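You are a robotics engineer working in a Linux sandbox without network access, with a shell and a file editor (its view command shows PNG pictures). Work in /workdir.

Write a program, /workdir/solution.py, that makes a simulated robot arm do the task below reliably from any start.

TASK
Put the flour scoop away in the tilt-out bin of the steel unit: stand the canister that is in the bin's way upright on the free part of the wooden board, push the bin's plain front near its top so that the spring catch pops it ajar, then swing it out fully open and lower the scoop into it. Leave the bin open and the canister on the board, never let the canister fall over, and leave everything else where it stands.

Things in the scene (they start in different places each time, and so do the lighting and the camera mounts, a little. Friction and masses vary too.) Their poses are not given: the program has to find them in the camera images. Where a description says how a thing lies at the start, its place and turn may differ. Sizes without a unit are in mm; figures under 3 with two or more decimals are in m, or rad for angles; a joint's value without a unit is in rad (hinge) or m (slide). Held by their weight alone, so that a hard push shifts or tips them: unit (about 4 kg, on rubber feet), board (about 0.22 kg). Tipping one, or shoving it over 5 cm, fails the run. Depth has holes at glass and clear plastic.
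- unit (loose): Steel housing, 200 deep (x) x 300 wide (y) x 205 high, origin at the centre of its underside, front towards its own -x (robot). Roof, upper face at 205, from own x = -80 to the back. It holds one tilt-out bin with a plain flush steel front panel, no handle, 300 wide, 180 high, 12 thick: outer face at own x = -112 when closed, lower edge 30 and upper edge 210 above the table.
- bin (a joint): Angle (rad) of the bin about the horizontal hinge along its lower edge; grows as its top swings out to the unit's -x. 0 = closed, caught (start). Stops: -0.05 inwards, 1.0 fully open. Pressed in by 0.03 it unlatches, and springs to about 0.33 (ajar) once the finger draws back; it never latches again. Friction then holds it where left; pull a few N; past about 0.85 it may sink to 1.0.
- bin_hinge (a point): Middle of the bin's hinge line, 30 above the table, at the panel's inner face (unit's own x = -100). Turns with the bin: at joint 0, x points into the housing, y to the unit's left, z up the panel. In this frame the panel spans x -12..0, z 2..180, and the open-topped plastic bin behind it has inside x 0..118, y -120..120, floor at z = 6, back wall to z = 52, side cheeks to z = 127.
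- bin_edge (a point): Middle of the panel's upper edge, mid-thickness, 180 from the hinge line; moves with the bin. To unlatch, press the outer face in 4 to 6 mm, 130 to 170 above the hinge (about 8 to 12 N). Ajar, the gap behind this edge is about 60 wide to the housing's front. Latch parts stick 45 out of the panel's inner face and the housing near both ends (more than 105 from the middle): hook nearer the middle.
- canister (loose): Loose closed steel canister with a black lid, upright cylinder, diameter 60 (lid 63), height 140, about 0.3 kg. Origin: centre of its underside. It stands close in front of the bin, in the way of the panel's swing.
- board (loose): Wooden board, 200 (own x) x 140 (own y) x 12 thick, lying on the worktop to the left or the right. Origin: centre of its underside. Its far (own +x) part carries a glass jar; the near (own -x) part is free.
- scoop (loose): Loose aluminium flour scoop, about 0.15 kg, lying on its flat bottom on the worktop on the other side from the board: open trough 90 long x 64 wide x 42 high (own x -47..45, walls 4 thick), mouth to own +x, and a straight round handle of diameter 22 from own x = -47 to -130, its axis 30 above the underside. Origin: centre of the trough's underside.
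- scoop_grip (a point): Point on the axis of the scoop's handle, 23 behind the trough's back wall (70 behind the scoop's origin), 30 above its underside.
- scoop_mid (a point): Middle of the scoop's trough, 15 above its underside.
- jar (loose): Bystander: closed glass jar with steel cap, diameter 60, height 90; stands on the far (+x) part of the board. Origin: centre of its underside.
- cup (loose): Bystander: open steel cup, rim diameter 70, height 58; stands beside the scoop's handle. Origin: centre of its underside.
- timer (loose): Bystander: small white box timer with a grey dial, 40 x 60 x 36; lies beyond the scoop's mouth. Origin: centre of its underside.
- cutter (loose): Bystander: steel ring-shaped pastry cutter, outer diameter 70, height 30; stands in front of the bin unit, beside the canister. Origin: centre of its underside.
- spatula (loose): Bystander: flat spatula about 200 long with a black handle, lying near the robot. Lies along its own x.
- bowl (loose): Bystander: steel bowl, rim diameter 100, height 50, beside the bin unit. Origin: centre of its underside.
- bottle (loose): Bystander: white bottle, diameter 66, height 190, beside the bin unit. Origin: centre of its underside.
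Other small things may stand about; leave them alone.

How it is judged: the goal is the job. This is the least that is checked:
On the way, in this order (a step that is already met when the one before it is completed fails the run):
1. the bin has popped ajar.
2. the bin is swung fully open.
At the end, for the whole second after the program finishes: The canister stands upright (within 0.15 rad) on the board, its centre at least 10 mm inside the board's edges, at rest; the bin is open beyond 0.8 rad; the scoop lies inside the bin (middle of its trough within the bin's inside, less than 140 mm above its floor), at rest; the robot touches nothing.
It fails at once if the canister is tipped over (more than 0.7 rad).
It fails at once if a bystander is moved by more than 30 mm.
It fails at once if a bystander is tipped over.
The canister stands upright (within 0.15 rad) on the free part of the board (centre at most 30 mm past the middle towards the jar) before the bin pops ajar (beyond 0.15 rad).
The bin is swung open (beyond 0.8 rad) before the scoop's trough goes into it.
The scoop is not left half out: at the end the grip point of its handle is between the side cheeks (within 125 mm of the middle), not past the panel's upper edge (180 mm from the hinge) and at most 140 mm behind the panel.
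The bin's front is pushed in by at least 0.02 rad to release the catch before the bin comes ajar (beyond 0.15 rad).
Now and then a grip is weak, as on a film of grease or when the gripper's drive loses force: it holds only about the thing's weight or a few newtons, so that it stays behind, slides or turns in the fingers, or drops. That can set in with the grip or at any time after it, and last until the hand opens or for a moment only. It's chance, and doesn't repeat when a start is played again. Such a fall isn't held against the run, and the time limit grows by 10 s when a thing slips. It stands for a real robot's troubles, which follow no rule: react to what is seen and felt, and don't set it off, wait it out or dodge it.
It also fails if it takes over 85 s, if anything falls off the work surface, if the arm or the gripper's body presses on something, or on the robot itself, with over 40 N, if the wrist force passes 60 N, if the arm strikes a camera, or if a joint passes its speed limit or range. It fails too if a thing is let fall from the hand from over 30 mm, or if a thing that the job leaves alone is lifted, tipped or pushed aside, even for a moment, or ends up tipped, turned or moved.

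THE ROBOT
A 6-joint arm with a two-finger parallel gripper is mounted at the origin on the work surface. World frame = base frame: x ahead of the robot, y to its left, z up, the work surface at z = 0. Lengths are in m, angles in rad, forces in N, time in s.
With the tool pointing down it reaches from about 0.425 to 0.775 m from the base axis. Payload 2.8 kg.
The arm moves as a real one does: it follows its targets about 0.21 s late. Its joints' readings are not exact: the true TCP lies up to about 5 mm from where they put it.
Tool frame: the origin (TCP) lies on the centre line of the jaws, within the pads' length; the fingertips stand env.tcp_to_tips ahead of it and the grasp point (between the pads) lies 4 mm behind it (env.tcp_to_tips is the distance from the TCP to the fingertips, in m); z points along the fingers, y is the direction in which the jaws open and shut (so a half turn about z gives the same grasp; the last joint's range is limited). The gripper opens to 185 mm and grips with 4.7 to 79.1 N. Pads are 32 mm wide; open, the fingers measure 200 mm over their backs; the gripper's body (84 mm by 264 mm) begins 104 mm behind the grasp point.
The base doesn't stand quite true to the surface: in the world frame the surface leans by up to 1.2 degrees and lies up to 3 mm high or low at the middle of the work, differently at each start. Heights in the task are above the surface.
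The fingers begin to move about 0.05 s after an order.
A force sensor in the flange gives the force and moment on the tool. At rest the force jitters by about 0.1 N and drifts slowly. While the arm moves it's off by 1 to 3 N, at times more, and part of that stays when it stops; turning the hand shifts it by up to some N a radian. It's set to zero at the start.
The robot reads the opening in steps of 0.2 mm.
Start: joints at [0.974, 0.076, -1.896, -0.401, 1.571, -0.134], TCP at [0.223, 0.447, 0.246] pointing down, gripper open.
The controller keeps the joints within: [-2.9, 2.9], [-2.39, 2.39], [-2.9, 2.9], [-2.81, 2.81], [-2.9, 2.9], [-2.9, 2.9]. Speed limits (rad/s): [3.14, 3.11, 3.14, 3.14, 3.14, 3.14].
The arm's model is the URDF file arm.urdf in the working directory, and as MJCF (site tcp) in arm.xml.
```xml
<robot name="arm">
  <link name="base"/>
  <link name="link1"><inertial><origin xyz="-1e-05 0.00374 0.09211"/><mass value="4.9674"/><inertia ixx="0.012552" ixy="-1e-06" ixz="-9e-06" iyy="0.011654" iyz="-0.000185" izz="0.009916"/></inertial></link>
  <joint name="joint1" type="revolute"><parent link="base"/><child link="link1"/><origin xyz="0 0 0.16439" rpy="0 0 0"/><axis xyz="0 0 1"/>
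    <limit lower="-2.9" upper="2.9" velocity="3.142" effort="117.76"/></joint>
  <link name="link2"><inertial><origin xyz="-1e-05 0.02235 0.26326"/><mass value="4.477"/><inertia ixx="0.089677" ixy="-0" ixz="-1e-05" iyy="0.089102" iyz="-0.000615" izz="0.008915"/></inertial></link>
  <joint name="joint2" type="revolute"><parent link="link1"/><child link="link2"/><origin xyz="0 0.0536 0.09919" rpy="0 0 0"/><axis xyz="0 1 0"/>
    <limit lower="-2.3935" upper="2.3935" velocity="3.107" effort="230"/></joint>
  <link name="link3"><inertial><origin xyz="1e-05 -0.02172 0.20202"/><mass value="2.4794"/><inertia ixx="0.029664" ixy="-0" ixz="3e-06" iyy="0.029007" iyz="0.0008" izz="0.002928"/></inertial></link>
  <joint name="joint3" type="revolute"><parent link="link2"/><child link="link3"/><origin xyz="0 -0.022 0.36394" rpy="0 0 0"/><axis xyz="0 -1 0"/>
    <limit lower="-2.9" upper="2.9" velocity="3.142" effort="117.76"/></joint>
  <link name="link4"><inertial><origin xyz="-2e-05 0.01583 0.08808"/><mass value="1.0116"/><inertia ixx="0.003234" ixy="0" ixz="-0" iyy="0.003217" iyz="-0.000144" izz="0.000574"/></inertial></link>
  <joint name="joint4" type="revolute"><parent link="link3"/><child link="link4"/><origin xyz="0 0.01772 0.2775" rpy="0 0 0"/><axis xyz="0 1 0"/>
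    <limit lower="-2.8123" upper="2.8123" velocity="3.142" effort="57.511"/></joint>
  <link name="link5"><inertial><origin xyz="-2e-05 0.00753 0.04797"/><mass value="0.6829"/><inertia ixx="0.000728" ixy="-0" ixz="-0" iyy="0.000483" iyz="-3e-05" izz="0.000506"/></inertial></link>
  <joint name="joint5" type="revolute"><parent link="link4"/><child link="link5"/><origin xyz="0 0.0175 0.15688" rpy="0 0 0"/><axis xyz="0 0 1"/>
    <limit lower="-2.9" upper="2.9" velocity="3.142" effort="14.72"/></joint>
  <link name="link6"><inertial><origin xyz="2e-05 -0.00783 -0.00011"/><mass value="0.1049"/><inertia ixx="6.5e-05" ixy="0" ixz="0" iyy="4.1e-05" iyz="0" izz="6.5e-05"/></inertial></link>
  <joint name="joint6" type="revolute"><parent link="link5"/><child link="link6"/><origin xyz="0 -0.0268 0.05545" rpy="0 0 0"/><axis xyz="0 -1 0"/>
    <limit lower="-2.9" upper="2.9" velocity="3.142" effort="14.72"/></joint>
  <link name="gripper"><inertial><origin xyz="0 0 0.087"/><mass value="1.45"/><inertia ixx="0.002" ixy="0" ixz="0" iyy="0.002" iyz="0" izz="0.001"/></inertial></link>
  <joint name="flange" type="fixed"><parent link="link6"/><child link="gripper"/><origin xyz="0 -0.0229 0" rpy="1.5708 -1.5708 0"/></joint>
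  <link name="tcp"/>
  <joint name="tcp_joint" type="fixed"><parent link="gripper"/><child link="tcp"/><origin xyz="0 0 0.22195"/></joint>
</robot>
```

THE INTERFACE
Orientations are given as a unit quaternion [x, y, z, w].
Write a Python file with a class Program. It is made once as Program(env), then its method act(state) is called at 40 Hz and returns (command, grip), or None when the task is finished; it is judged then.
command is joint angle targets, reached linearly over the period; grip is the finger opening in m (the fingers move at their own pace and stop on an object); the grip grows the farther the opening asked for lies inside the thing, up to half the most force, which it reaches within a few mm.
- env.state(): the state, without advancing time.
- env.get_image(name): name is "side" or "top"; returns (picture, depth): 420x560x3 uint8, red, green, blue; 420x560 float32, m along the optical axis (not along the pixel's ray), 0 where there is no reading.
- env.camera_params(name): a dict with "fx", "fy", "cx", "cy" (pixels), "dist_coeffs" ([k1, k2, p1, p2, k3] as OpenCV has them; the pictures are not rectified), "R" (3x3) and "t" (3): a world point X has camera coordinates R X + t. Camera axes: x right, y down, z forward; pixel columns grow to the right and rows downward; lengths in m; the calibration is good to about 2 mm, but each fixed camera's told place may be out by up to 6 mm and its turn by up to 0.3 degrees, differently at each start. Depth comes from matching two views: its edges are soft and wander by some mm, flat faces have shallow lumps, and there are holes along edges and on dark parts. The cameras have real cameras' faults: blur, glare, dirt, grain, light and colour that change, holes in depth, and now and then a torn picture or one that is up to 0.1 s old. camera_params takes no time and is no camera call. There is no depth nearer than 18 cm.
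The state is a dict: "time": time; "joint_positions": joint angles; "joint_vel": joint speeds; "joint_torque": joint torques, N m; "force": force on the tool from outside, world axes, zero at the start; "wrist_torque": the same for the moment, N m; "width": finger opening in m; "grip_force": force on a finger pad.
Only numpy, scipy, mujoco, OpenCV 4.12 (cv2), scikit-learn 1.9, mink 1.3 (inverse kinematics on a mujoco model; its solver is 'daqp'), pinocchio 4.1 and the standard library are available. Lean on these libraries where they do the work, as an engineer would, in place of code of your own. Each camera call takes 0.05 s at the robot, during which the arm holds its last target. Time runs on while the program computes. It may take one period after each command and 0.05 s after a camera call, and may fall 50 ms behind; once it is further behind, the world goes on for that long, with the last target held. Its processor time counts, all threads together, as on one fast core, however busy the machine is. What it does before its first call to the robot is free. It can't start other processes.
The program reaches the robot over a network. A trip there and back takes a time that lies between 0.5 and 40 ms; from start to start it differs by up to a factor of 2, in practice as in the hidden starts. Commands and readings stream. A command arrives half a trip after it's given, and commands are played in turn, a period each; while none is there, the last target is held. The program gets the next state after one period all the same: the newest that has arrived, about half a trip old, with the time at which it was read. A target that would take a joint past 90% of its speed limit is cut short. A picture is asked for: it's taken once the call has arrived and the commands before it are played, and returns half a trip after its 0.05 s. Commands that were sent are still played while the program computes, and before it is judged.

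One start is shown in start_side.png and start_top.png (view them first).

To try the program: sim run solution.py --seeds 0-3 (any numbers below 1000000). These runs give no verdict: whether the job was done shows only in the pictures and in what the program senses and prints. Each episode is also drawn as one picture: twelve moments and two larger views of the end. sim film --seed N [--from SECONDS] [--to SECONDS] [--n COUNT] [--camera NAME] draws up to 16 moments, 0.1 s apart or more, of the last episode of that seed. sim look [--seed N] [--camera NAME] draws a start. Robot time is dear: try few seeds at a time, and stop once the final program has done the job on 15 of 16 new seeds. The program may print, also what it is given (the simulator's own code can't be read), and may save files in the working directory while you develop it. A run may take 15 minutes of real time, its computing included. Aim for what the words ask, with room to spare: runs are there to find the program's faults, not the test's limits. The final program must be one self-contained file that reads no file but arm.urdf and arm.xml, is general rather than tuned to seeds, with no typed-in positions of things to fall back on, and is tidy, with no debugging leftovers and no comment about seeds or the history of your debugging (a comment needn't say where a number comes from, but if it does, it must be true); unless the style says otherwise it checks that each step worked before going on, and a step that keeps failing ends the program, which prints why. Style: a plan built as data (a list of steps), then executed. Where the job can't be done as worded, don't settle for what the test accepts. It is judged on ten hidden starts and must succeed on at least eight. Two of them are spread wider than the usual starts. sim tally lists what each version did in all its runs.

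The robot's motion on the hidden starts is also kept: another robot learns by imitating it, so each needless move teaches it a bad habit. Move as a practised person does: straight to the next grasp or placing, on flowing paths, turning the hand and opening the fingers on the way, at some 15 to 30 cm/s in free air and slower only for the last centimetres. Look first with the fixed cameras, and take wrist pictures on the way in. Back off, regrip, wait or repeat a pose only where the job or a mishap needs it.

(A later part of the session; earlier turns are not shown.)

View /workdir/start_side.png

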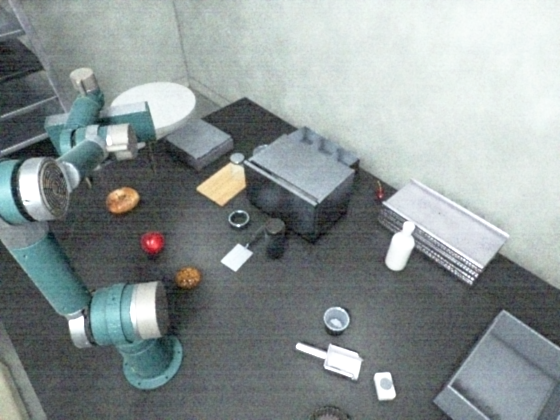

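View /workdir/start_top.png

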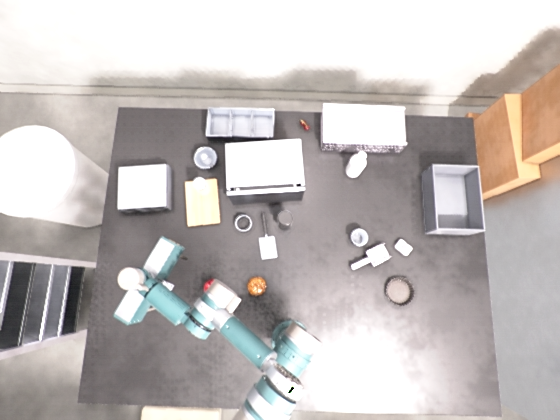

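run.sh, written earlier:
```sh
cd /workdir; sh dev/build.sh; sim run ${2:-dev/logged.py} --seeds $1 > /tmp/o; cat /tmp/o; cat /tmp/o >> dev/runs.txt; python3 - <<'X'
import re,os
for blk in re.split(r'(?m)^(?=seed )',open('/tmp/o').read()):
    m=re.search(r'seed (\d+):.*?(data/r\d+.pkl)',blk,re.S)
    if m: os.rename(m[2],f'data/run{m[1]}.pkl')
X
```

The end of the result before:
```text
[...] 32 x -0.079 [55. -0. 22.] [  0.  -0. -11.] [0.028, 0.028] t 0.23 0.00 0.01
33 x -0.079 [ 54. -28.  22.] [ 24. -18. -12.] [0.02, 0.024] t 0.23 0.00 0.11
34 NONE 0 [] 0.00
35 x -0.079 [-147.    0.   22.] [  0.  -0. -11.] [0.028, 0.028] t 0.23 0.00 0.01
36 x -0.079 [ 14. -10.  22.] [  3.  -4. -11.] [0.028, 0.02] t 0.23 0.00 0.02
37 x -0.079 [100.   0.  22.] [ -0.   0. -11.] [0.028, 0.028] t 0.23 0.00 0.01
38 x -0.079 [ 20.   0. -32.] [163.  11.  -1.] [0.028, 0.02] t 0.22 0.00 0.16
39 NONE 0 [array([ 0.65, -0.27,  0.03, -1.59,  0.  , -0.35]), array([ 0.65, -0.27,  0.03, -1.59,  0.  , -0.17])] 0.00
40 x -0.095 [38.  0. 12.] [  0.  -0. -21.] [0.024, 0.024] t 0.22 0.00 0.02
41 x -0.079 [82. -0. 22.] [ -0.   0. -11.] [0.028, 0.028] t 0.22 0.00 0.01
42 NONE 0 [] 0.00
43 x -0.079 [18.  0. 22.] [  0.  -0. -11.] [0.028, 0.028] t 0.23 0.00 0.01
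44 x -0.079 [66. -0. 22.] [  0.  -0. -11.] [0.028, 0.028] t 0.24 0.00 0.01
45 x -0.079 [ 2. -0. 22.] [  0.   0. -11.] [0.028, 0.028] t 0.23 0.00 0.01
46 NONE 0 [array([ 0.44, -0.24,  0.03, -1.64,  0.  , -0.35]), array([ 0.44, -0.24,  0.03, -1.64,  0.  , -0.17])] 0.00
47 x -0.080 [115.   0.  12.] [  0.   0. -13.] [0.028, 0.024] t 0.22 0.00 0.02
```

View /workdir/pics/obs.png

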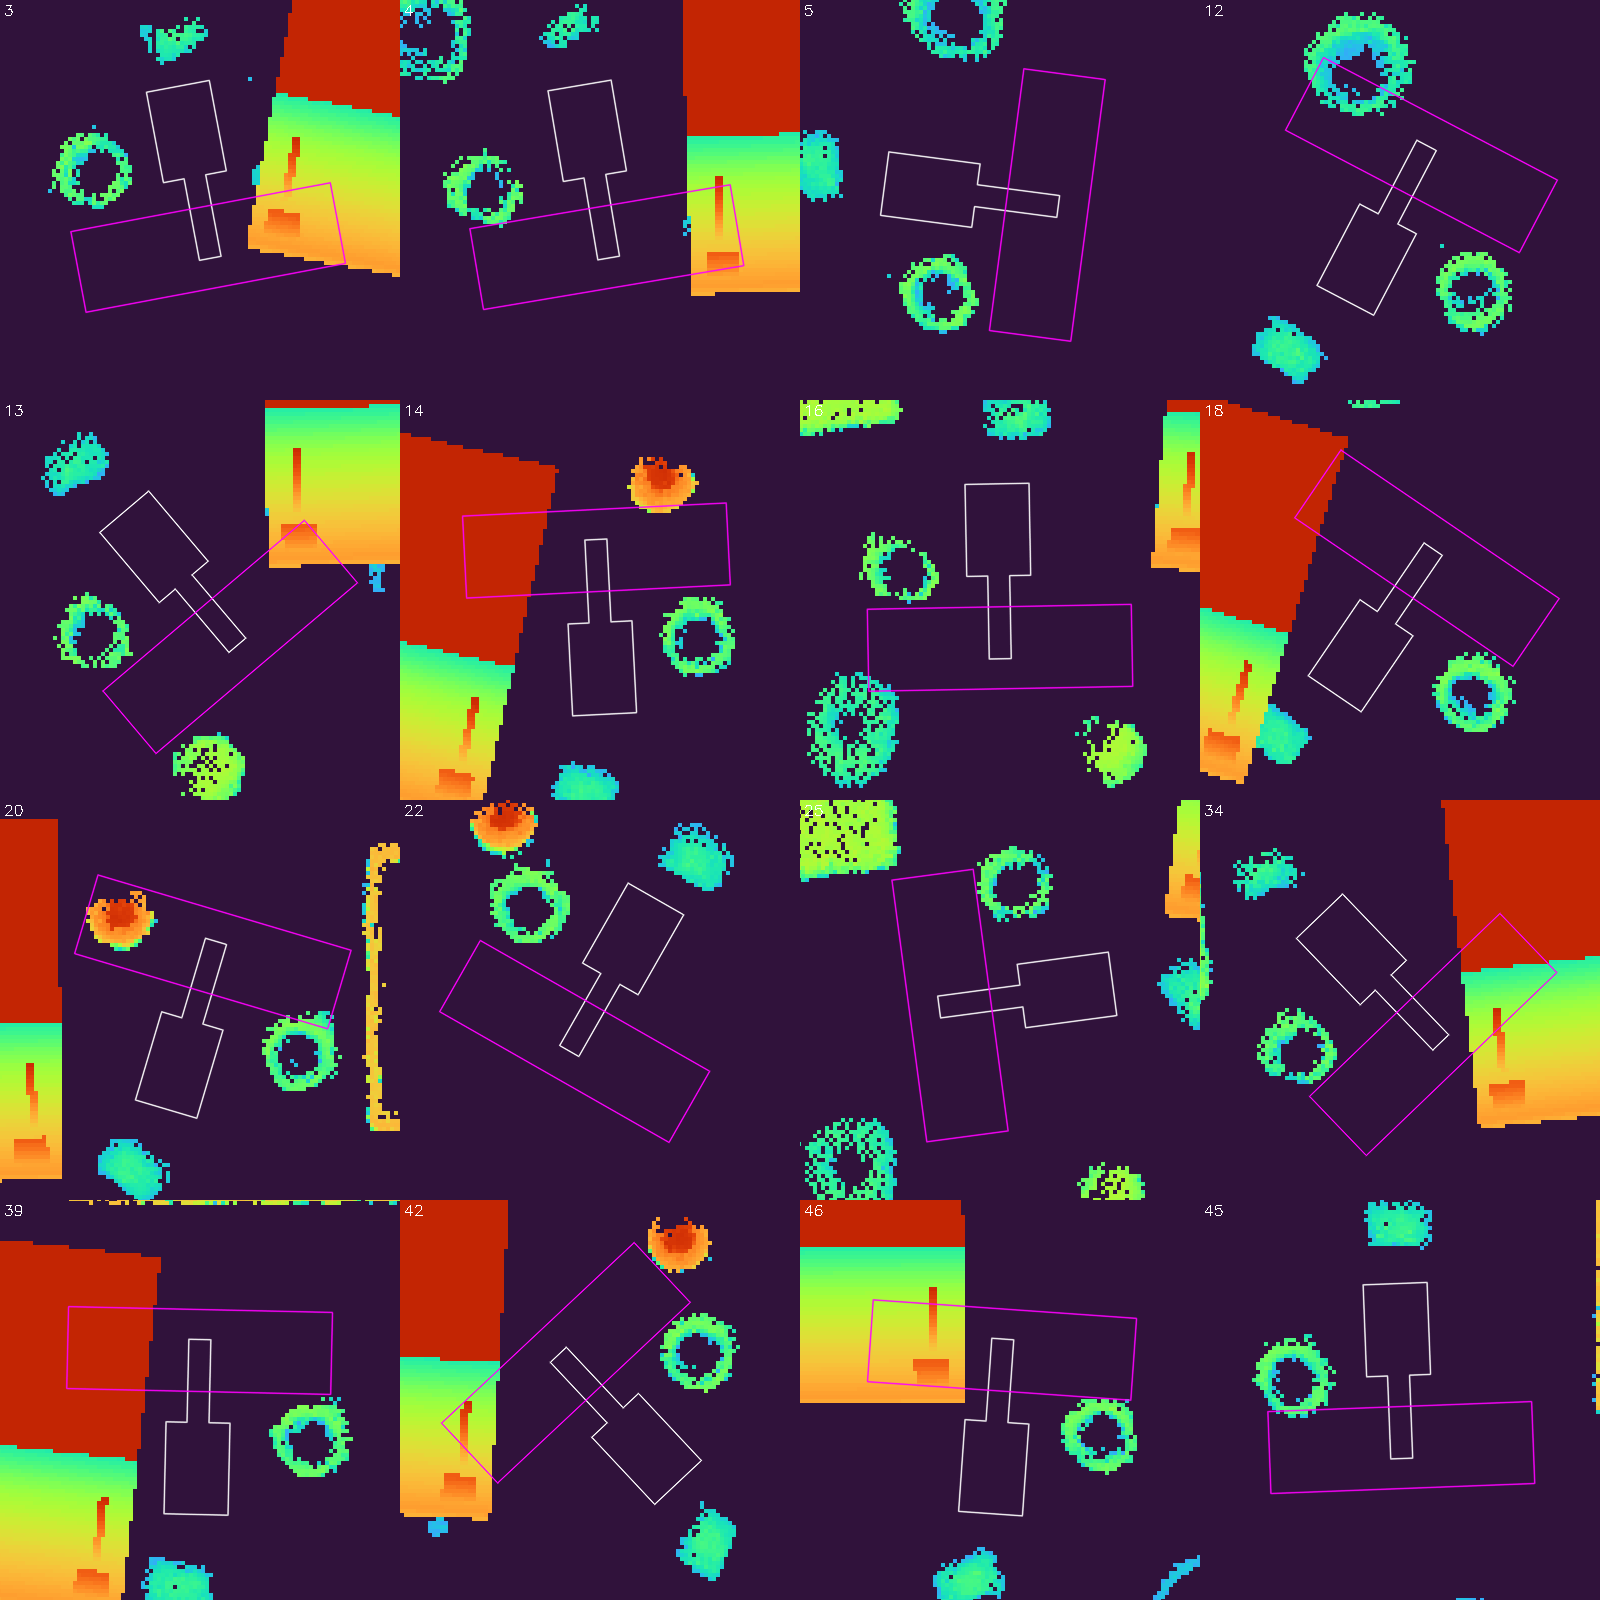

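```bash
cd /workdir; time sh dev/run.sh 0; ls pics
```

```text
seed 0: ran (22.92 s, 0.29 s of it while the program computed)
  peaks (forces smoothed over 0.04 s; joint_speed as a share of its limit): {'wrist_N': 11.17, 'joint_speed': 0.56}
  printed:
    0.05 find the things
    0.05 pick the canister
    4.08 stand the canister on the board
    canister contact [ 0.0004 -0.0003  0.0011  0.0002 -0.0012  0.0009]
    8.10 face the panel
    lid [-0.0417 -0.0026  0.    ] 0.005070224810518387
    10.95 pop the bin
    panel error 0.0031307134211353673
    ajar 0.35600674205469074
    14.38 swing the bin open
    stop -0.001785640594880147
    open 0.985743223221259
    16.77 pick the scoop
    grasp [ 0.4561  0.4591  0.0281 -2.0388  0.      0.384 ] [ 0.5225  0.0909  0.1284  0.1391 -0.     -0.1868]
    21.14 lay the scoop in the bin
    Stopped: could not lay the scoop in the bin: it slipped out of the fingers.
    data/r1799221610596357720.pkl
seed 0 drawn, picture: /workdir/pics/film_49_0.png
1 run
all_side.png
all_top.png
film_49_0.png
hm.png
hm2.png
obs.png
perc.png
z.png

real	0m29.921s
user	0m0.042s
sys	0m0.016s
```

View /workdir/pics/film_49_0.png

```bash
cd /workdir; cat > dev/plot.py <<'E'
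import sys,pickle
exec(open('solution.py').read())
def load(n):
    d=pickle.load(open(f'data/run{n}.pkl','rb'));L=d['log'][:-1]
    k=Kinematics();k.rotation,k.offset=d['rot'],d['off']
    o=dict(t=np.array([l[0]['time'] for l in L]),act=np.array([k.forward(l[0]['joint_positions']) for l in L]),cmd=np.array([l[2] for l in L]),grip=np.array([l[1][1] for l in L]),qc=np.array([l[1][0] for l in L]))
    for f in('force','wrist_torque','width','grip_force','joint_positions','joint_vel'):o[f]=np.array([l[0][f] for l in L])
    return o,d
def plot(t,panels,fn,W=1800,H=220):
    ims=[]
    for name,Y in panels:
        Y=Y.reshape(len(t),-1);im=np.full((H,W,3),255,np.uint8);lo,hi=Y.min(),Y.max()+1e-9
        X=(t-t[0])/(t[-1]-t[0])*(W-70)+60
        st=1 if t[-1]-t[0]>8 else .25
        for s in np.arange(np.ceil(t[0]),t[-1],st):
            x=int(np.interp(s,t,X));cv2.line(im,(x,0),(x,H),(225,)*3);cv2.putText(im,'%g'%s,(x,H-3),0,.35,(0,0,0))
        for v in np.linspace(lo,hi,5):
            y=int(H-15-(v-lo)/(hi-lo)*(H-30));cv2.line(im,(60,y),(W,y),(225,)*3);cv2.putText(im,'%.3f'%v,(0,y+3),0,.4,(0,0,0))
        for y,c in zip(Y.T,[(0,0,255),(0,160,0),(255,0,0),(150,150,255),(150,220,150),(255,180,150)]):
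            cv2.polylines(im,[(np.c_[X,H-15-(y-lo)/(hi-lo)*(H-30)]*16).astype(np.int32)],False,c,1,cv2.LINE_AA,4)
        cv2.putText(im,name,(70,12),0,.5,(0,0,0));ims.append(im)
    cv2.imwrite(fn,np.vstack(ims))
if __name__=='__main__':
    o,d=load(sys.argv[1]);m=(o['t']>=float(sys.argv[2]))&(o['t']<=float(sys.argv[3])) if len(sys.argv)>2 else o['t']>0.5
    sp=np.linalg.norm(np.gradient(o['act'][:,:3],axis=0),axis=1)/np.maximum(np.gradient(o['t']),.01)
    plot(o['t'][m],[('pos',np.c_[o['act'][:,:3],o['cmd'][:,:3]][m]),('speed',sp[m]),('force',o['force'][m]),('torque',o['wrist_torque'][m]),('width',np.c_[o['width'],o['grip']][m]),('gripF',o['grip_force'][m])],'pics/plot.png')
E
python3 dev/plot.py 0
```

View /workdir/pics/plot.png

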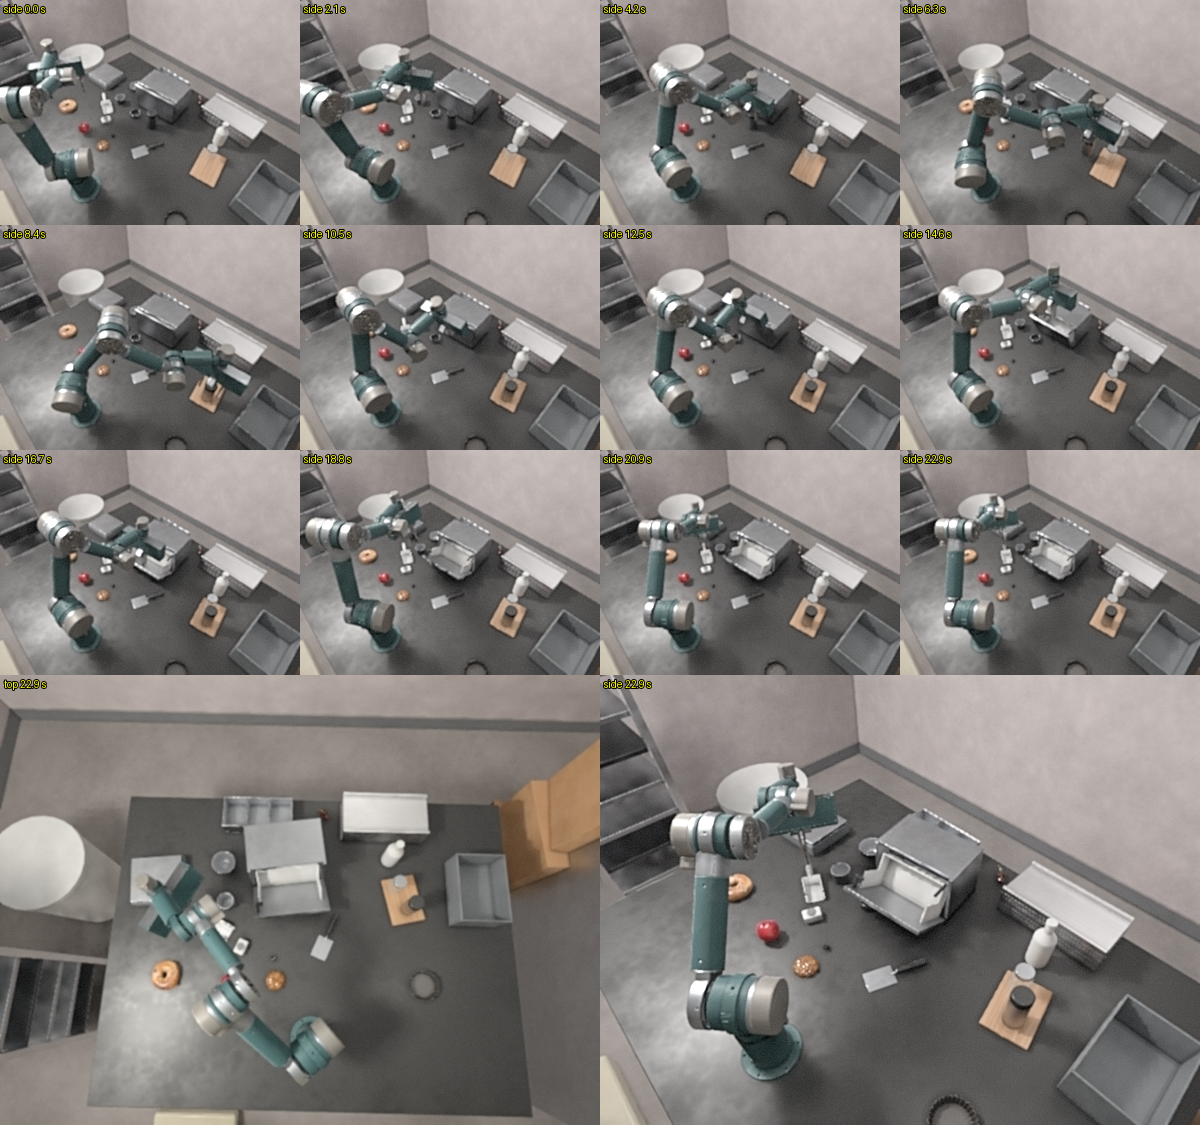

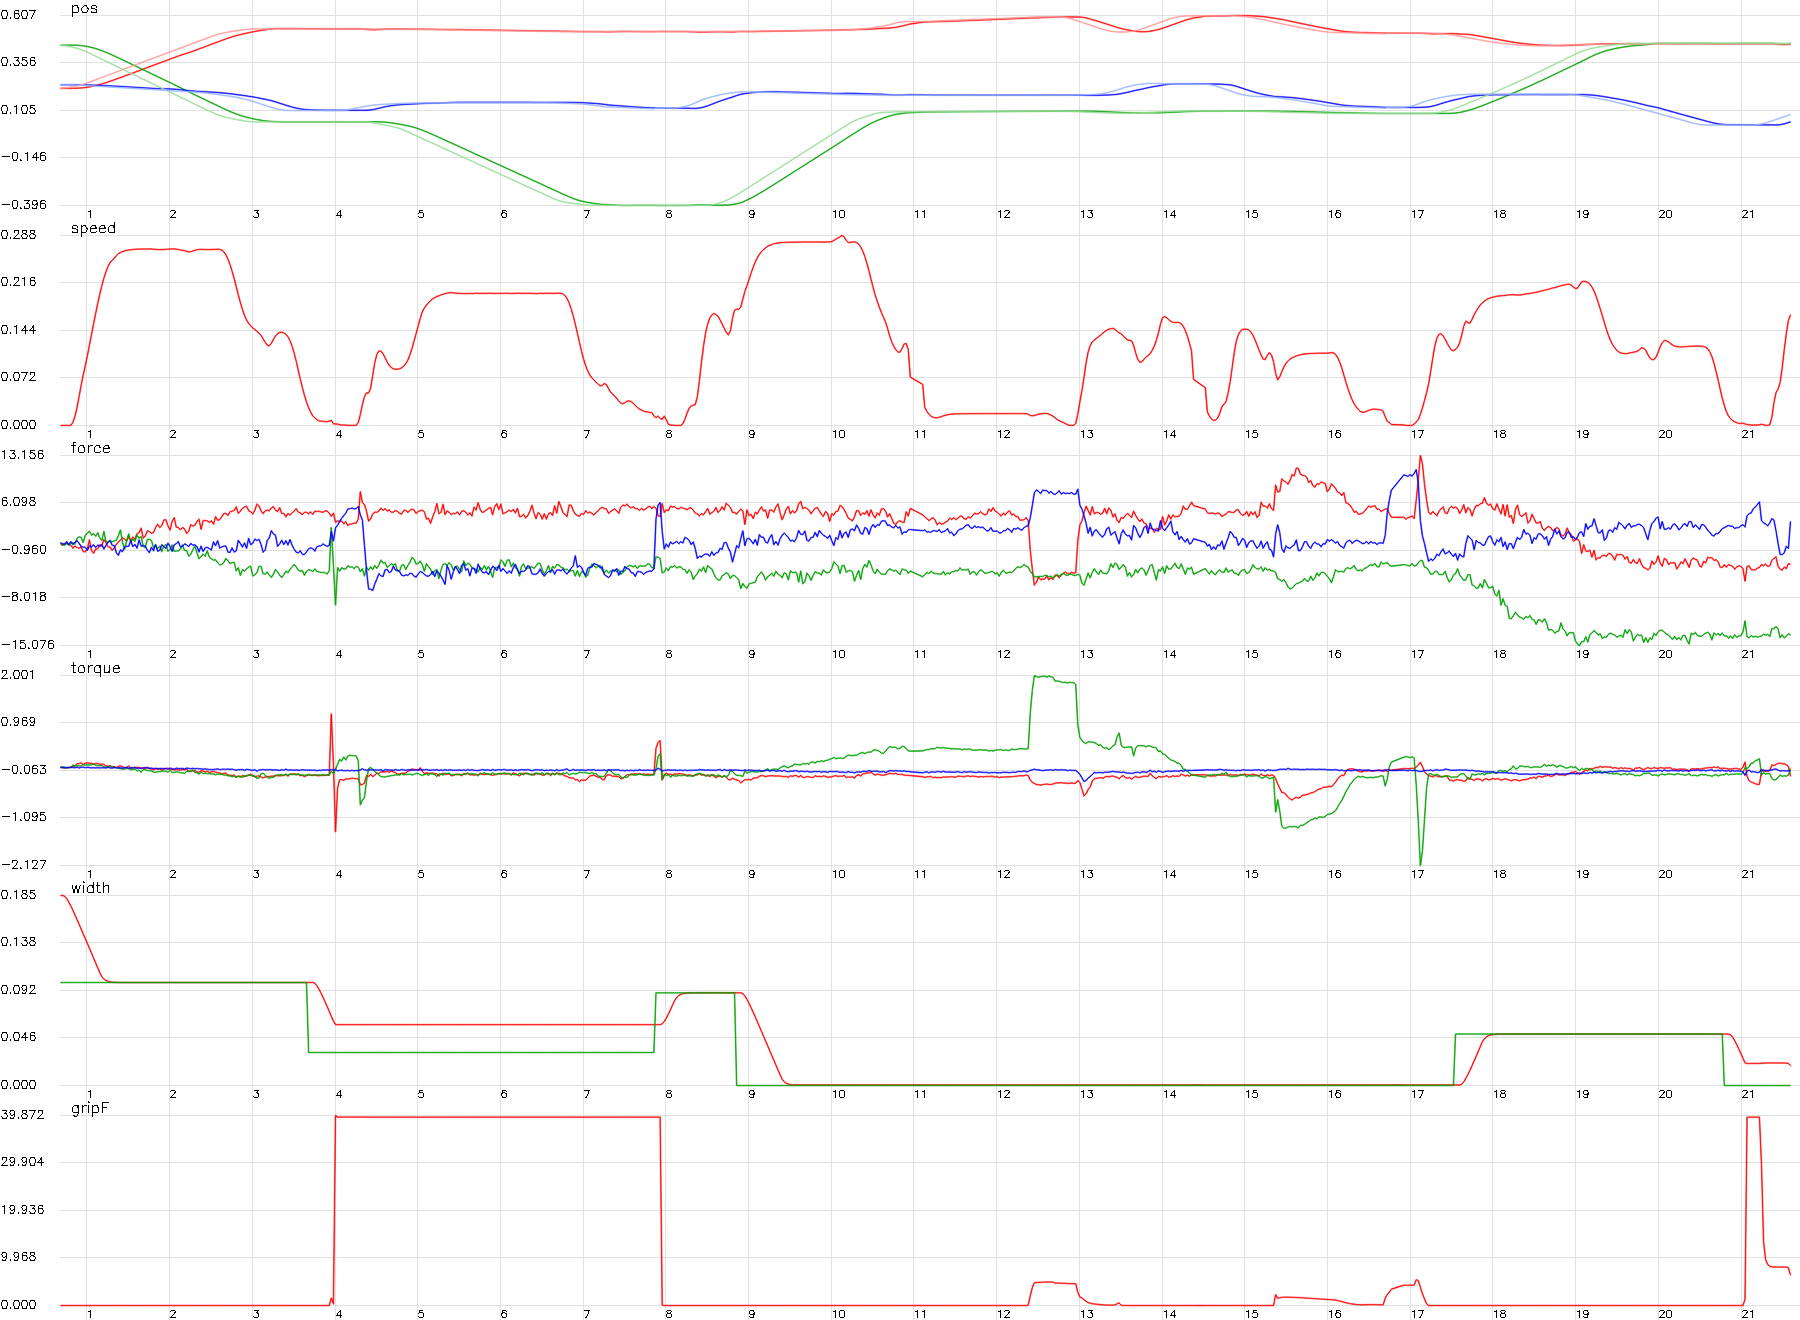

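```bash
cd /workdir; cat > dev/dump.py <<'E'
import sys;sys.path.insert(0,'dev')
from plot import *
np.set_printoptions(precision=2,suppress=True,linewidth=220,floatmode='fixed')
o,d=load(sys.argv[1]);a=list(map(float,sys.argv[2:]))
for t0,t1 in zip(a[::2],a[1::2]):
    I=np.flatnonzero((o['t']>=t0)&(o['t']<=t1));p0=o['act'][I[0],:3]
    for i in I: print('%.2f'%o['t'][i],(o['cmd'][i,:3]-p0)*1e3,(o['act'][i,:3]-p0)*1e3,'F',o['force'][i]-o['force'][I[0]],'T',o['wrist_torque'][i]-o['wrist_torque'][I[0]],'w %.1f g %.1f'%(o['width'][i]*1e3,o['grip_force'][i]))
    print()
E
python3 dev/dump.py 0 7.6 8.1 12.2 13.1 16.55 17.25 21.0 21.7; sim film --seed 0 --from 12.6 --to 14.1 --n 6
```

```bash
cd /workdir; python3 - <<'E'
import cv2
im=cv2.imread('pics/film_49_0.png')
cv2.imwrite('pics/z.png',np.hstack([cv2.resize(im[800:940,220:360],(800,800),interpolation=cv2.INTER_CUBIC),cv2.resize(im[795:945,835:985],(800,800),interpolation=cv2.INTER_CUBIC)])) if (np:=__import__('numpy')) else 0
E
```

View /workdir/pics/z.png

```text
7.60 [-0.94  0.38 -6.04] [0.00 0.00 0.00] F [0.00 0.00 0.00] T [0.00 0.00 0.00] w 59.1 g 39.5
7.62 [-0.94  0.38 -6.49] [-0.16  0.10 -0.79] F [-0.25  0.18 -0.52] T [ 0.00 -0.00  0.01] w 59.1 g 39.5
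7.65 [-0.94  0.38 -6.94] [-0.28  0.17 -1.49] F [-0.25 -0.25  0.21] T [-0.00  0.01  0.00] w 59.1 g 39.5
7.67 [-0.94  0.38 -7.39] [-0.36  0.21 -2.13] F [-0.51  0.16  0.20] T [0.01 0.02 0.02] w 59.1 g 39.5
7.70 [-0.94  0.38 -7.84] [-0.43  0.24 -2.72] F [-0.23  0.12  0.09] T [-0.01  0.01  0.01] w 59.1 g 39.5
7.72 [-0.94  0.38 -8.29] [-0.49  0.26 -3.28] F [-0.46  0.12 -0.19] T [-0.00 -0.00  0.01] w 59.1 g 39.5
7.75 [-0.94  0.38 -8.74] [-0.53  0.26 -3.81] F [-0.30  0.12  0.05] T [-0.01 -0.00  0.01] w 59.1 g 39.5
7.78 [-0.94  0.38 -9.19] [-0.57  0.26 -4.32] F [-0.06  0.46  0.20] T [-0.00 -0.01  0.02] w 59.1 g 39.5
7.80 [-0.94  0.38 -9.64] [-0.60  0.25 -4.82] F [0.09 0.38 0.27] T [-0.01 -0.01  0.01] w 59.1 g 39.5
7.83 [ -0.94   0.38 -10.09] [-0.62  0.25 -5.30] F [-0.24 -0.11  0.25] T [-0.01  0.00  0.01] w 59.1 g 39.5
7.85 [ -0.94   0.38 -10.54] [-0.66  0.25 -5.80] F [ 0.03 -0.21  0.61] T [-0.01  0.00  0.01] w 59.1 g 39.5
7.88 [-0.50  0.12 -6.00] [-0.50  0.12 -6.00] F [-0.19  1.48  8.04] T [0.56 0.14 0.02] w 59.1 g 39.5
7.90 [-0.50  0.12 -6.00] [-0.23 -0.14 -6.00] F [-1.34  1.44 10.06] T [0.69 0.41 0.05] w 59.1 g 39.5
7.92 [-0.50  0.12 -6.00] [-0.00 -0.36 -5.99] F [-1.41  1.25 10.47] T [0.72 0.46 0.03] w 59.1 g 39.5
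7.95 [-0.50  0.12 -6.00] [ 0.16 -0.52 -6.05] F [ 0.49 -0.88  6.19] T [-0.13 -0.10 -0.00] w 59.8 g 0.1
7.97 [-0.50  0.12 -6.00] [ 0.03 -0.45 -6.44] F [-0.84 -0.76  3.57] T [-0.03  0.02  0.01] w 62.1 g 0.0
8.00 [-0.50  0.12 -6.00] [-0.07 -0.33 -6.69] F [-0.43 -0.16  4.29] T [ 0.01 -0.01  0.01] w 65.5 g 0.0
8.03 [-0.50  0.12 -6.00] [-0.15 -0.29 -6.81] F [-0.57 -0.57  3.84] T [-0.01  0.00  0.02] w 69.3 g 0.0
8.05 [-0.50  0.12 -6.00] [-0.11 -0.30 -6.76] F [0.10 0.05 4.58] T [-0.00 -0.04  0.01] w 73.5 g 0.0
8.07 [-0.50  0.12 -6.00] [-0.13 -0.30 -6.78] F [-0.03 -0.04  4.34] T [-0.02 -0.01  0.01] w 78.0 g 0.0
8.10 [-0.50  0.12 -5.53] [-0.13 -0.29 -6.79] F [0.07 0.20 4.48] T [ 0.00 -0.02  0.02] w 82.3 g 0.0

12.20 [4.18 0.58 0.00] [0.00 0.00 0.00] F [0.00 0.00 0.00] T [0.00 0.00 0.00] w 0.5 g 0.0
12.22 [4.62 0.64 0.00] [0.45 0.06 0.01] F [-0.40  0.37 -0.08] T [ 0.01 -0.00 -0.00] w 0.5 g 0.0
12.25 [5.07 0.71 0.00] [0.89 0.12 0.00] F [-0.36  0.58  0.08] T [0.01 0.01 0.02] w 0.5 g 0.0
12.28 [5.51 0.77 0.00] [ 1.34  0.19 -0.00] F [-0.91  0.51 -0.11] T [0.02 0.02 0.02] w 0.5 g 0.0
12.30 [5.96 0.83 0.00] [ 1.78  0.25 -0.00] F [-0.91  0.63 -0.25] T [0.01 0.02 0.02] w 0.5 g 0.0
12.32 [6.41 0.89 0.00] [2.23 0.32 0.00] F [-0.85  0.91  0.14] T [0.02 0.01 0.03] w 0.5 g 0.0
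12.35 [6.85 0.96 0.00] [ 2.68  0.37 -0.00] F [-0.57  0.70  0.33] T [0.03 0.01 0.01] w 0.5 g 0.0
12.38 [7.30 1.02 0.00] [3.12 0.43 0.01] F [-0.97  0.58  0.40] T [0.02 0.02 0.01] w 0.5 g 0.0
12.40 [7.74 1.08 0.00] [ 3.51  0.49 -0.07] F [-5.39 -0.07  1.60] T [-0.07  0.79  0.04] w 0.5 g 2.1
12.43 [8.19 1.14 0.00] [ 3.87  0.53 -0.13] F [-8.19 -0.42  3.41] T [-0.13  1.28  0.05] w 0.5 g 3.8
12.45 [8.63 1.21 0.00] [ 4.23  0.58 -0.16] F [-10.55  -0.88   5.31] T [-0.15  1.61  0.06] w 0.5 g 4.8
12.47 [9.08 1.27 0.00] [ 4.62  0.65 -0.13] F [-10.14  -0.88   5.73] T [-0.17  1.58  0.05] w 0.5 g 4.8
12.50 [9.53 1.33 0.00] [ 5.02  0.70 -0.10] F [-9.34 -0.85  5.53] T [-0.18  1.57  0.05] w 0.5 g 4.8
12.53 [9.65 1.35 0.00] [ 5.45  0.76 -0.06] F [-9.78 -0.83  5.18] T [-0.19  1.58  0.04] w 0.5 g 4.9
12.55 [9.65 1.35 0.00] [ 5.88  0.83 -0.03] F [-9.67 -0.86  5.69] T [-0.17  1.59  0.03] w 0.5 g 4.9
12.57 [9.65 1.35 0.00] [ 6.33  0.89 -0.00] F [-9.67 -0.68  5.65] T [-0.17  1.59  0.04] w 0.5 g 4.9
12.60 [9.65 1.35 0.00] [6.79 0.96 0.03] F [-9.23 -0.69  5.65] T [-0.16  1.58  0.05] w 0.5 g 4.9
12.62 [9.65 1.35 0.00] [7.23 1.02 0.05] F [-9.77 -0.89  5.27] T [-0.17  1.60  0.05] w 0.5 g 4.9
12.65 [9.65 1.35 0.00] [7.64 1.08 0.07] F [-9.49 -0.80  5.50] T [-0.17  1.58  0.05] w 0.5 g 4.9
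12.68 [9.65 1.35 0.00] [8.00 1.14 0.09] F [-9.70 -1.03  5.16] T [-0.16  1.57  0.04] w 0.5 g 4.9
12.70 [9.65 1.35 0.00] [8.32 1.19 0.12] F [-9.09 -0.86  5.08] T [-0.14  1.49  0.06] w 0.5 g 4.7
12.72 [9.65 1.35 0.00] [8.57 1.23 0.12] F [-9.17 -0.59  5.30] T [-0.14  1.49  0.05] w 0.5 g 4.7
12.75 [9.18 1.28 0.03] [8.77 1.26 0.13] F [-9.45 -0.82  5.58] T [-0.14  1.48  0.05] w 0.5 g 4.7
12.78 [8.70 1.22 0.06] [8.94 1.28 0.14] F [-9.09 -0.51  5.14] T [-0.14  1.46  0.05] w 0.5 g 4.7
12.80 [7.62 1.07 0.13] [9.07 1.30 0.15] F [-8.85 -0.37  5.32] T [-0.14  1.46  0.05] w 0.5 g 4.7
12.82 [6.08 0.85 0.22] [9.16 1.32 0.16] F [-8.64 -0.59  5.20] T [-0.15  1.46  0.05] w 0.5 g 4.6
12.85 [4.11 0.57 0.34] [9.21 1.32 0.16] F [-8.84 -0.70  5.24] T [-0.15  1.45  0.03] w 0.5 g 4.6
12.88 [1.72 0.24 0.49] [9.21 1.33 0.15] F [-8.90 -0.53  5.20] T [-0.15  1.46  0.04] w 0.5 g 4.6
12.90 [-1.12 -0.16  0.66] [9.22 1.32 0.16] F [-8.68 -0.50  5.33] T [-0.14  1.45  0.04] w 0.5 g 4.6
12.93 [-4.39 -0.62  0.86] [9.21 1.33 0.16] F [-8.79 -0.67  5.12] T [-0.15  1.45  0.04] w 0.5 g 4.6
12.95 [-8.03 -1.13  1.09] [9.21 1.32 0.16] F [-8.73 -0.69  5.12] T [-0.14  1.41  0.04] w 0.5 g 4.6
12.97 [-11.74  -1.65   1.32] [9.07 1.31 0.08] F [-3.97 -0.52  5.84] T [-0.09  0.52 -0.00] w 0.5 g 2.8
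13.00 [-15.44  -2.17   1.54] [ 8.45  1.27 -0.26] F [-1.65 -0.66  3.47] T [-0.13  0.26 -0.04] w 0.5 g 1.8
13.03 [-19.15  -2.69   1.77] [ 7.40  1.21 -0.55] F [-1.04 -1.88  2.89] T [-0.27  0.20 -0.12] w 0.5 g 1.6
13.05 [-22.86  -3.20   2.00] [ 5.86  1.14 -0.72] F [ 0.15 -2.12  1.90] T [-0.42  0.15 -0.20] w 0.5 g 1.2
13.07 [-26.56  -3.72   2.22] [ 3.76  1.08 -0.88] F [ 1.16 -1.24  0.79] T [-0.38  0.13 -0.18] w 0.5 g 0.9
13.10 [-30.27  -4.24   2.45] [ 1.15  1.02 -1.07] F [ 0.52 -0.32 -0.68] T [-0.29  0.16 -0.13] w 0.5 g 0.6

16.57 [-2.83 -0.53 -4.58] [0.00 0.00 0.00] F [0.00 0.00 0.00] T [0.00 0.00 0.00] w 0.5 g 0.2
16.59 [-3.06 -0.56 -4.96] [-0.31 -0.15 -0.51] F [-0.51 -0.46 -0.24] T [0.01 0.00 0.00] w 0.5 g 0.2
16.62 [-3.30 -0.59 -5.34] [-0.62 -0.27 -1.02] F [-0.55 -0.50 -0.05] T [0.00 0.01 0.01] w 0.5 g 0.2
16.64 [-3.54 -0.63 -5.73] [-0.93 -0.39 -1.52] F [-0.85  0.21 -0.01] T [ 0.00  0.03 -0.00] w 0.5 g 0.1
16.67 [-3.77 -0.66 -6.11] [-1.22 -0.49 -2.01] F [-0.69 -0.02 -0.08] T [-0.01  0.02  0.01] w 0.5 g 0.1
16.69 [-4.01 -0.69 -6.49] [-1.46 -0.55 -2.44] F [-0.51  0.04  1.10] T [ 0.03 -0.19 -0.01] w 0.5 g 1.5
16.72 [-1.46 -0.54 -2.63] [-1.46 -0.54 -2.63] F [-0.50  0.14  4.44] T [-0.02 -0.04  0.02] w 0.5 g 2.3
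16.74 [-1.46 -0.54 -2.63] [-1.41 -0.56 -2.74] F [-1.20 -0.26  6.33] T [0.01 0.23 0.01] w 0.5 g 2.8
16.77 [-1.46 -0.54 -2.16] [-1.39 -0.56 -2.85] F [-1.72 -0.40  7.79] T [ 0.01  0.33 -0.00] w 0.5 g 3.4
16.92 [-1.46 -0.54 -1.68] [-1.40 -0.57 -2.99] F [-1.74 -0.18 10.08] T [0.05 0.43 0.01] w 0.5 g 4.3
16.94 [-1.46 -0.54 -0.58] [-1.40 -0.57 -2.99] F [-1.99 -0.19  9.99] T [0.05 0.45 0.00] w 0.5 g 4.3
16.97 [-1.46 -0.54  0.98] [-1.40 -0.58 -2.99] F [-1.79 -0.32  9.87] T [ 0.04  0.44 -0.00] w 0.5 g 4.3
16.99 [-1.46 -0.54  2.97] [-1.40 -0.57 -3.00] F [-1.71 -0.33 10.09] T [0.05 0.42 0.01] w 0.5 g 4.3
17.02 [-1.46 -0.54  5.40] [-1.40 -0.57 -2.99] F [-1.55 -0.03  9.92] T [ 0.05  0.44 -0.00] w 0.5 g 4.3
17.04 [-1.46 -0.54  8.26] [-1.40 -0.58 -2.99] F [-1.92 -0.37 10.30] T [0.05 0.42 0.00] w 0.5 g 4.3
17.07 [-1.46 -0.54 11.57] [-1.50 -0.58 -3.05] F [ 0.76 -0.29 10.87] T [ 0.08 -0.16  0.00] w 0.5 g 5.4
17.09 [-1.46 -0.54 15.31] [-1.65 -0.59 -3.00] F [3.79 0.11 8.95] T [ 0.13 -0.95 -0.01] w 0.5 g 5.2
17.12 [-1.46 -0.54 19.49] [-1.82 -0.59 -2.74] F [7.45 0.45 3.26] T [ 0.18 -1.92 -0.02] w 0.5 g 3.9
17.14 [-1.46 -0.54 23.77] [-2.13 -0.61 -2.30] F [6.24 0.44 1.02] T [ 0.09 -1.61 -0.01] w 0.5 g 2.5
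17.17 [-1.46 -0.54 27.63] [-2.69 -0.63 -1.74] F [ 3.18 -0.56 -0.13] T [-0.03 -0.92 -0.00] w 0.5 g 1.4
17.19 [-1.46 -0.54 31.06] [-3.48 -0.65 -0.99] F [ 0.83 -0.61 -1.50] T [-0.07 -0.24  0.01] w 0.5 g 0.4
17.22 [-1.48 -0.49 34.07] [-4.36 -0.66  0.09] F [-0.96 -1.04 -2.76] T [-0.11  0.06  0.00] w 0.5 g 0.0
17.24 [-1.61 -0.19 36.88] [-4.99 -0.66  1.78] F [-1.27 -1.59 -2.42] T [-0.12  0.08  0.01] w 0.5 g 0.0

21.02 [-0.30 -0.33 -1.01] [0.00 0.00 0.00] F [0.00 0.00 0.00] T [0.00 0.00 0.00] w 26.6 g 0.0
21.04 [-0.30 -0.33 -1.01] [-0.02  0.01 -0.07] F [-1.85  1.67 -0.30] T [ 0.12  0.12 -0.07] w 22.0 g 1.3
21.07 [-0.30 -0.33 -1.01] [-0.00  0.01 -0.12] F [ 0.33 -0.67  1.33] T [-0.19  0.10  0.02] w 21.4 g 39.5
21.09 [-0.30 -0.33 -1.01] [ 0.00  0.03 -0.14] F [ 0.42 -0.83  1.69] T [-0.29  0.14  0.03] w 21.4 g 39.5
21.12 [-0.30 -0.33 -1.01] [ 0.02  0.03 -0.16] F [-0.14 -0.51  1.76] T [-0.31  0.21  0.00] w 21.4 g 39.5
21.14 [-0.30 -0.33 -0.53] [ 0.03  0.04 -0.16] F [-0.16 -0.71  2.39] T [-0.34  0.22  0.00] w 21.4 g 39.5
21.17 [-0.30 -0.33 -0.05] [ 0.03  0.05 -0.18] F [-0.17 -0.60  2.63] T [-0.35  0.27 -0.00] w 21.4 g 39.5
21.19 [-0.30 -0.33  1.04] [ 0.03  0.06 -0.19] F [ 0.07 -0.73  3.01] T [-0.37  0.28 -0.02] w 21.4 g 39.5
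21.22 [-0.30 -0.33  2.61] [ 0.03  0.06 -0.21] F [ 0.18 -0.63  3.40] T [-0.37  0.31 -0.01] w 21.4 g 39.5
21.24 [-0.30 -0.33  4.59] [ 0.02  0.04 -0.25] F [ 0.62 -0.58  0.65] T [-0.09 -0.05  0.05] w 21.5 g 29.5
21.27 [-0.30 -0.33  7.02] [ 0.00  0.02 -0.29] F [ 0.45 -0.31  0.29] T [-0.05  0.01  0.02] w 21.7 g 13.4
21.29 [-0.30 -0.33  9.88] [ 0.00  0.03 -0.29] F [ 0.67 -0.43  0.12] T [-0.08 -0.02  0.03] w 21.7 g 9.6
21.32 [-0.30 -0.33 13.19] [ 0.00  0.03 -0.29] F [ 0.32 -0.33 -0.14] T [-0.08 -0.01  0.03] w 21.9 g 8.6
21.34 [-0.30 -0.33 16.88] [ 0.01  0.02 -0.29] F [ 0.43 -0.63  0.30] T [-0.07 -0.02  0.04] w 21.9 g 8.2
21.37 [-0.30 -0.33 20.63] [-0.04 -0.01 -0.29] F [1.26 0.57 0.93] T [ 0.05 -0.12  0.04] w 21.9 g 8.1
21.39 [-0.30 -0.33 24.38] [-0.45 -0.40 -0.38] F [1.54 0.51 0.73] T [ 0.04 -0.15  0.06] w 21.9 g 8.1
21.42 [-0.30 -0.33 28.13] [-1.30 -1.16 -0.44] F [ 1.74  0.85 -0.89] T [ 0.06 -0.14  0.06] w 21.9 g 8.1
21.44 [-0.30 -0.33 31.88] [-2.28 -2.04 -0.09] F [ 0.37  0.48 -2.75] T [ 0.09 -0.10  0.04] w 21.9 g 8.1
21.47 [-0.30 -0.33 35.63] [-3.10 -2.77  0.90] F [-0.07 -0.80 -4.42] T [ 0.09 -0.05  0.02] w 21.9 g 8.1
21.49 [-0.30 -0.33 39.38] [-3.58 -3.18  2.67] F [-0.19 -0.40 -4.39] T [ 0.08 -0.07  0.03] w 21.9 g 8.1
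21.52 [-0.30 -0.33 43.13] [-3.69 -3.25  5.20] F [ 0.23 -0.85 -4.18] T [ 0.07 -0.06  0.02] w 21.7 g 8.1
21.54 [-0.30 -0.33 46.88] [-3.50 -3.03  8.39] F [ 0.03 -0.59 -3.18] T [ 0.06 -0.07  0.02] w 21.7 g 8.1
21.57 [-0.30 -0.33 50.63] [-3.11 -2.61 12.11] F [ 0.77 -0.23 -3.51] T [ 0.02 -0.05  0.02] w 21.5 g 7.9
21.59 [-0.30 -0.33 54.38] [-2.55 -2.05 16.22] F [ 0.64 -0.40  0.51] T [-0.19  0.09  0.02] w 19.2 g 6.4

picture: /workdir/pics/part_0_0.png
```

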